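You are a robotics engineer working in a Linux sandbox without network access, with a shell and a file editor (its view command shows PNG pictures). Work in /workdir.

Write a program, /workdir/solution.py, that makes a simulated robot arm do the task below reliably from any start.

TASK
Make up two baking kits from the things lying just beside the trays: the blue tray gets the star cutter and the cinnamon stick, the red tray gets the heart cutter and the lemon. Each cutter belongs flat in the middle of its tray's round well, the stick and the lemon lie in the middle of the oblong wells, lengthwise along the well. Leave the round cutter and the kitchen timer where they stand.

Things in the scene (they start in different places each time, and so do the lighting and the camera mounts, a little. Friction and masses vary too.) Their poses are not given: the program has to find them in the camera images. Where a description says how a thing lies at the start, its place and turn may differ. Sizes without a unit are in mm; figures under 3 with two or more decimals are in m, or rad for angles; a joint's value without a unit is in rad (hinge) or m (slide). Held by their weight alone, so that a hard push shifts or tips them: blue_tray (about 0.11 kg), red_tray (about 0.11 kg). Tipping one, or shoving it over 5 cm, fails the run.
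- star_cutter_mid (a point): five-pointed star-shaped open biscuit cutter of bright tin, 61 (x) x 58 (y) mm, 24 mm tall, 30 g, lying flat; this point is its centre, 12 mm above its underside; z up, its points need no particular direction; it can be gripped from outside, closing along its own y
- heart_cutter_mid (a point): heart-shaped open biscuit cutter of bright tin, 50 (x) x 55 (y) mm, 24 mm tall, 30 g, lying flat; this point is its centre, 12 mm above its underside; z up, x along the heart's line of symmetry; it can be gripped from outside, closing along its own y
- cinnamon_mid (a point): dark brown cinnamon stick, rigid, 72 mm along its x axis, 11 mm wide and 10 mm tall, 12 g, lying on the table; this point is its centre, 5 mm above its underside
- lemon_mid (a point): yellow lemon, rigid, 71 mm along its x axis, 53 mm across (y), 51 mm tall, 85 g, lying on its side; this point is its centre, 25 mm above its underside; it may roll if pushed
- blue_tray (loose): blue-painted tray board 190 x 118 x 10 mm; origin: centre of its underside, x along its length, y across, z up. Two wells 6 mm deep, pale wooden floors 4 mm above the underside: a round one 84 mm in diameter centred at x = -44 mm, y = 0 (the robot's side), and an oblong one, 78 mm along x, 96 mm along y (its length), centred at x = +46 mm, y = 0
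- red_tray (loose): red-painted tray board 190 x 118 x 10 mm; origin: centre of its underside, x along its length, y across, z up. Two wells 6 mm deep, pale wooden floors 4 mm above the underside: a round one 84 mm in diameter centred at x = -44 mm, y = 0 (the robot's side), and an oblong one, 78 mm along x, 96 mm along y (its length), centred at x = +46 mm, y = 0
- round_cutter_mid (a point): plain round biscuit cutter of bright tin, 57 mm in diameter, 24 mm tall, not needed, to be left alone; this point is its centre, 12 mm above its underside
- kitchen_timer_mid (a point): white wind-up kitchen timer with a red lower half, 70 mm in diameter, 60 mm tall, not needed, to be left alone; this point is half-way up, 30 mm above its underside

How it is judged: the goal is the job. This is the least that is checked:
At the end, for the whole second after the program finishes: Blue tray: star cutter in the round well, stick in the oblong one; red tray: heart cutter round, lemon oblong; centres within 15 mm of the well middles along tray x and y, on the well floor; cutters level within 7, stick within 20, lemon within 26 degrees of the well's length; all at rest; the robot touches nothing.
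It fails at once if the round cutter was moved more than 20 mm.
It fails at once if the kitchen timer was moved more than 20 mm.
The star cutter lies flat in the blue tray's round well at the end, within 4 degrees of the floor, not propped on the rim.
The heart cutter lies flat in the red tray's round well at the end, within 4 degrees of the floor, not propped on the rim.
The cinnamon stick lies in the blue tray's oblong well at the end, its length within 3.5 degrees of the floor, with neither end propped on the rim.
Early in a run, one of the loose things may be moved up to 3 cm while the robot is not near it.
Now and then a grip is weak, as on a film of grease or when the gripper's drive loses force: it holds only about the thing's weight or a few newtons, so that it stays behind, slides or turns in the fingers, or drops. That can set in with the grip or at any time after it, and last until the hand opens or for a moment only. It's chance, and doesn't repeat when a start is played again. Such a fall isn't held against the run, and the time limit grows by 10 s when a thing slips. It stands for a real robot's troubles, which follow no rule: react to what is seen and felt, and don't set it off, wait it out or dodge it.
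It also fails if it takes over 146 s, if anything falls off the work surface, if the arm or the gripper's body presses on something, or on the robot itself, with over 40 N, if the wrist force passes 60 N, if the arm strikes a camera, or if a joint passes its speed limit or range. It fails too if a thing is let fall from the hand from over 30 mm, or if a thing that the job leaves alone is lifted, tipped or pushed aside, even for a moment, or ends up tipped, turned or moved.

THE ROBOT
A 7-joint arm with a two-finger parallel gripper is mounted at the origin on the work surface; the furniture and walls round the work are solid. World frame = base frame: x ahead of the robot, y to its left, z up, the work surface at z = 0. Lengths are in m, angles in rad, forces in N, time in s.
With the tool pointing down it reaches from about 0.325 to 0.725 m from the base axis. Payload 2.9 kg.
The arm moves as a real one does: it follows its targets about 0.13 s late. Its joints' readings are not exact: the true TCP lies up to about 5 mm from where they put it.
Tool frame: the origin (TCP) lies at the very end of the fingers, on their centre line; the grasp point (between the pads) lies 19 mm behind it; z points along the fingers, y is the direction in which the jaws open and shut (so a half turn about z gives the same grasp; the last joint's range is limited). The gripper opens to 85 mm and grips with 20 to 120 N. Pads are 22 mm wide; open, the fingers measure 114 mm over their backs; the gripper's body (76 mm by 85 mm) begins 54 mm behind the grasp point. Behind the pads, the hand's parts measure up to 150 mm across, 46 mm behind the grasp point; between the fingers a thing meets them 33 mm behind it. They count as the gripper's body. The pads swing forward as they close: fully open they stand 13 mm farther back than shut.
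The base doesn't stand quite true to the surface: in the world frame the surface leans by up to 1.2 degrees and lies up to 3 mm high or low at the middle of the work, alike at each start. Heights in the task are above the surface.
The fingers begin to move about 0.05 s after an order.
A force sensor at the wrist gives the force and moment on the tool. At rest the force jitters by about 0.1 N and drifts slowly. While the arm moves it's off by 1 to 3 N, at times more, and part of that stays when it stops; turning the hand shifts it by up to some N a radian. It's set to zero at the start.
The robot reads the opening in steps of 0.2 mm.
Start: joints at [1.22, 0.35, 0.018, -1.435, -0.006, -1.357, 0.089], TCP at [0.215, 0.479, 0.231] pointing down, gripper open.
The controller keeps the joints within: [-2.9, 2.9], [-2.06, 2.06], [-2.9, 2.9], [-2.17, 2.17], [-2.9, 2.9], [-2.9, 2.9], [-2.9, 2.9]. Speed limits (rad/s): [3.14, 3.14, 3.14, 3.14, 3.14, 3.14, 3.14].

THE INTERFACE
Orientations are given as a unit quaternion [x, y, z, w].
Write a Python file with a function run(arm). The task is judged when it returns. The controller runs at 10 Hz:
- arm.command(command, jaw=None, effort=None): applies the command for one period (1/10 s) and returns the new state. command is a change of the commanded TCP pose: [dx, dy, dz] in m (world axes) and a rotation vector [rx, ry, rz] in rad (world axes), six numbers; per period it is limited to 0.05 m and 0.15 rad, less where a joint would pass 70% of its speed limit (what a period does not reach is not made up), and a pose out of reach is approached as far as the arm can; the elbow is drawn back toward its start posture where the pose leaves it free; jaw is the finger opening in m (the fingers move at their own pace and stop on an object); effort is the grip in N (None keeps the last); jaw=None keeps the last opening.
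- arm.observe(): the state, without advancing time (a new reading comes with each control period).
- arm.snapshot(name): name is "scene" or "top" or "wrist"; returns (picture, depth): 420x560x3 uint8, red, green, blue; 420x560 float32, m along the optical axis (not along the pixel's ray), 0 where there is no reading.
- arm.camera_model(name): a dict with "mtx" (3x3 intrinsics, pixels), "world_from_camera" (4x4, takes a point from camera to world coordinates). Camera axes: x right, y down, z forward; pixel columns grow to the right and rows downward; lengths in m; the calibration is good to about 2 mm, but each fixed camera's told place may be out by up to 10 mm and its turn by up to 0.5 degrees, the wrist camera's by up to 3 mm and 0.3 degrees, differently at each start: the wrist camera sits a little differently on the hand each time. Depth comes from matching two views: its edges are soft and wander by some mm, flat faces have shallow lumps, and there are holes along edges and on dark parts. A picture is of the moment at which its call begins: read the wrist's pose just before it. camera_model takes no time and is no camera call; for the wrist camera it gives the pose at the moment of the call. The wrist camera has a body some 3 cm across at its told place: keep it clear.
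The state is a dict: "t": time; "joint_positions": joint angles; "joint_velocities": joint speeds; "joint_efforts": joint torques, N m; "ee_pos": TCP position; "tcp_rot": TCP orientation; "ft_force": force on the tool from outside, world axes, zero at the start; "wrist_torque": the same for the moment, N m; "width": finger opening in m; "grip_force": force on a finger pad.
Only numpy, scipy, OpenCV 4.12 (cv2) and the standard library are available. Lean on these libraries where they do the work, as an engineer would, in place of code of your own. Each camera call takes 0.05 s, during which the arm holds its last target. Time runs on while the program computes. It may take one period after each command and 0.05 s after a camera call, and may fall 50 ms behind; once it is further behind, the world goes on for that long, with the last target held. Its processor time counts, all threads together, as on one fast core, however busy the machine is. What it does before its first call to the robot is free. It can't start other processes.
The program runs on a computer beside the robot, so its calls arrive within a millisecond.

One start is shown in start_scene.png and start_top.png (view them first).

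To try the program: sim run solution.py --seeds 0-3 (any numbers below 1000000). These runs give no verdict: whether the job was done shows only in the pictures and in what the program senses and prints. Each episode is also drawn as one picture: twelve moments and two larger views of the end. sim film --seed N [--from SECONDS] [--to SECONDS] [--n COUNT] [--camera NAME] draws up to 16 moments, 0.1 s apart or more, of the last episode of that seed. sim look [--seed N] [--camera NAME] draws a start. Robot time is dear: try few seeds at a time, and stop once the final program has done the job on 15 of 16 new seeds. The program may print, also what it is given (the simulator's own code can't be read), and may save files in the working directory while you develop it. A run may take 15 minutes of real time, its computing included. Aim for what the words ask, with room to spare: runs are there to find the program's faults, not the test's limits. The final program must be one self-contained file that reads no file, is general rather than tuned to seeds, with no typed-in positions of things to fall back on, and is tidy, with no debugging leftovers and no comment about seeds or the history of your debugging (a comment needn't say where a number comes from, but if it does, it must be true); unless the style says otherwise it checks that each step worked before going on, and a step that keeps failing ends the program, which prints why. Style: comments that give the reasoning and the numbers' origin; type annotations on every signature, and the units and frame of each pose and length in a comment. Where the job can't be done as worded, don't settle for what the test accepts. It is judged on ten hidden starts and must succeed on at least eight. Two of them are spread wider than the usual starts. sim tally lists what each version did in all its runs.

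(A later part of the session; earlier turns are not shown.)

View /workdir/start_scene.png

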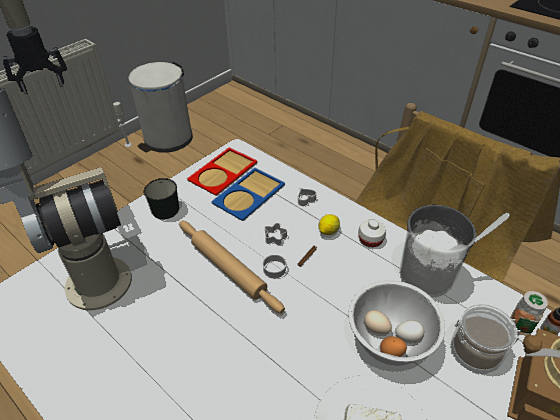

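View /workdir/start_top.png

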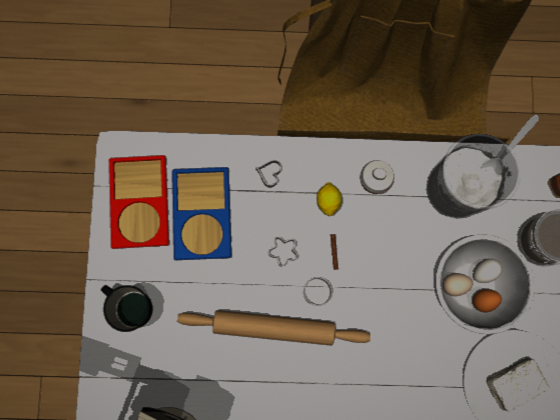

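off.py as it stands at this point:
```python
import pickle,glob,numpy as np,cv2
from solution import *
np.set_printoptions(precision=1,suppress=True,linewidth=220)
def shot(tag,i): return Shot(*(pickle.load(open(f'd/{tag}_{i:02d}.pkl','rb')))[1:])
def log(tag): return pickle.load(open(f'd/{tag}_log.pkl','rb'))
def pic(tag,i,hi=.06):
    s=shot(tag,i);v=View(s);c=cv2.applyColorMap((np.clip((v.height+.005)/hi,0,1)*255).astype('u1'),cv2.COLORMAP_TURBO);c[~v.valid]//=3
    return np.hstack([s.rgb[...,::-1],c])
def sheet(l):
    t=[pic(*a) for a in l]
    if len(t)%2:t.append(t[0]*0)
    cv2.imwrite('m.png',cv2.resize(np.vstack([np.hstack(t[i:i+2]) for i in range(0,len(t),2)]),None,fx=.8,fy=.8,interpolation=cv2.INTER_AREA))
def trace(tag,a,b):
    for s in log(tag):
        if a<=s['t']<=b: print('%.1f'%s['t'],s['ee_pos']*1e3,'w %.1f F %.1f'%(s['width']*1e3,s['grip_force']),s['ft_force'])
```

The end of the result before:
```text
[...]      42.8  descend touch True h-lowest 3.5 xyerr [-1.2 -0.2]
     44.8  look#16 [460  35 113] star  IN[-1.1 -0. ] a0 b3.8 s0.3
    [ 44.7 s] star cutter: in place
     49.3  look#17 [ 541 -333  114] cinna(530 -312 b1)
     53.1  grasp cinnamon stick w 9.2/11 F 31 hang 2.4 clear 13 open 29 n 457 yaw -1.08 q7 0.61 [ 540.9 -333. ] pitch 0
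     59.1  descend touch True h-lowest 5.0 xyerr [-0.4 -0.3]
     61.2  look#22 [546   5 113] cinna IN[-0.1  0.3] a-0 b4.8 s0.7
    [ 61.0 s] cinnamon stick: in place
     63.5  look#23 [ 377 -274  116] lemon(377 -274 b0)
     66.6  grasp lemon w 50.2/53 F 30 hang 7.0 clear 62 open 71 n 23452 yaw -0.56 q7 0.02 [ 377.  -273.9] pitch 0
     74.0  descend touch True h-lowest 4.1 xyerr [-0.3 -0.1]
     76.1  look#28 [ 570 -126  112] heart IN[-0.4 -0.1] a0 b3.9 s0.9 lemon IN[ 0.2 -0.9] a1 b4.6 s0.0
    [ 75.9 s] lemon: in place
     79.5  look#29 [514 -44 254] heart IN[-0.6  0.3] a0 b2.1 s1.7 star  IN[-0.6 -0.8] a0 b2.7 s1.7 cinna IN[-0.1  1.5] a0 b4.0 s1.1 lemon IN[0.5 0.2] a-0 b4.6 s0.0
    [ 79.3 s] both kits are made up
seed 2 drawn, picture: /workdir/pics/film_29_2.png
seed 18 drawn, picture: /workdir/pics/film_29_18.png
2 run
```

```bash
cd /workdir; sim film --seed 17 --from 13.6 --to 17.6 --n 12 --camera wrist; python3 -c "
from off import *
trace('954159',13.2,17)"; cp pics/$(ls -t pics | head -1) m.png
```

View /workdir/m.png

View /workdir/pics/film_27_17.png

```text
picture: /workdir/pics/part_2_17.png
13.2 [ 388.6 -315.    11.1] w 47.9 F 31.6 [ 0.8 -0.6  7.4]
13.4 [ 388.6 -315.    11.1] w 47.9 F 31.5 [ 0.8 -0.1  6.9]
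13.5 [ 388.6 -315.    11.1] w 47.9 F 31.5 [ 1.  -0.3  6.9]
13.6 [ 387.6 -314.4   11.2] w 47.9 F 31.0 [ 1.3 -2.   1. ]
13.7 [ 383.6 -311.6   16.1] w 47.9 F 30.9 [ 0.1  0.  -0.8]
13.8 [ 385.6 -312.9   28.1] w 47.9 F 30.9 [ 0.5  0.  -0.6]
13.9 [ 386.9 -313.8   40.3] w 47.9 F 30.9 [ 0.2 -0.3 -0.9]
14.0 [ 387.7 -314.4   49.9] w 47.9 F 30.9 [ 1.1 -0.1 -0.3]
14.1 [ 387.9 -314.6   54.8] w 47.4 F 39.4 [ 0.9 -0.6  0.2]
14.2 [ 387.8 -314.6   56. ] w 48.4 F 5.4 [ 0.7 -0.2 -0.4]
14.3 [ 387.7 -314.6   56.2] w 48.4 F 4.4 [ 0.5 -0.3 -0.5]
14.4 [ 387.9 -314.5   56.3] w 48.4 F 1.4 [ 0.4 -0.1 -0.3]
14.5 [ 389.4 -315.5   56.2] w 34.6 F 0.0 [ 0.8 -0.3 -0.4]
14.6 [ 392.1 -317.2   52.5] w 18.6 F 0.0 [ 1.7 -0.5  0.3]
14.7 [ 391.  -316.5   44.7] w 2.6 F 0.0 [ 0.1  0.4 -0.2]
14.8 [ 390.  -315.7   39.6] w 0.0 F 0.0 [ 0.8  0.  -0.3]
14.9 [ 389.5 -315.4   37.8] w 0.0 F 0.0 [ 0.3 -0.2 -0.4]
15.0 [ 389.2 -315.2   37.2] w 0.0 F 0.0 [ 0.6 -0.4  0.1]
15.1 [ 389.  -314.9   36.7] w 0.0 F 0.0 [ 1.  -0.3  0.3]
15.2 [ 388.3 -314.5   36. ] w 0.0 F 0.0 [0.7 0.1 0.2]
15.3 [ 388.  -314.2   35.1] w 0.0 F 0.0 [ 0.6 -0.4  0.1]
15.4 [ 387.9 -314.1   34.2] w 0.0 F 0.0 [ 0.9 -0.3  0.2]
15.5 [ 387.8 -314.1   33.3] w 0.0 F 0.0 [ 0.8 -0.3  0.1]
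15.6 [ 387.8 -314.1   32.5] w 0.0 F 0.0 [ 0.8 -0.   0.3]
15.7 [ 387.8 -314.1   31.7] w 0.0 F 0.0 [ 0.8 -0.1  0.2]
15.8 [ 387.8 -314.    30.9] w 0.0 F 0.0 [1.  0.  0.1]
15.9 [ 387.8 -314.    30.1] w 0.0 F 0.0 [0.6 0.  0. ]
16.0 [ 387.8 -314.    29.3] w 0.0 F 0.0 [ 0.2 -0.5  0.3]
16.1 [ 387.9 -314.    29. ] w -0.0 F 2.1 [0.6 0.1 4.6]
16.2 [ 388.  -314.    28.9] w -0.0 F 3.2 [0.1 0.3 6.7]
16.3 [ 387.9 -314.    28.8] w -0.0 F 4.4 [ 1.  -0.2  9.1]
16.4 [ 387.9 -314.    28.8] w -0.0 F 4.7 [ 1.  -0.   9.8]
16.5 [ 387.9 -314.    28.8] w -0.0 F 4.7 [ 0.7 -0.   9.7]
16.6 [ 388.2 -315.    28.9] w 5.9 F 5.4 [ 0.9 -1.6 11. ]
16.7 [ 388.  -316.4   28.9] w 20.8 F 3.2 [ 0.9 -2.1  6.8]
16.8 [ 388.4 -314.    28.1] w 35.7 F 0.7 [ 0.6 -0.6  1.8]
16.9 [ 387.9 -313.4   27.6] w 50.7 F 0.0 [ 0.7 -0.2  0.2]
```

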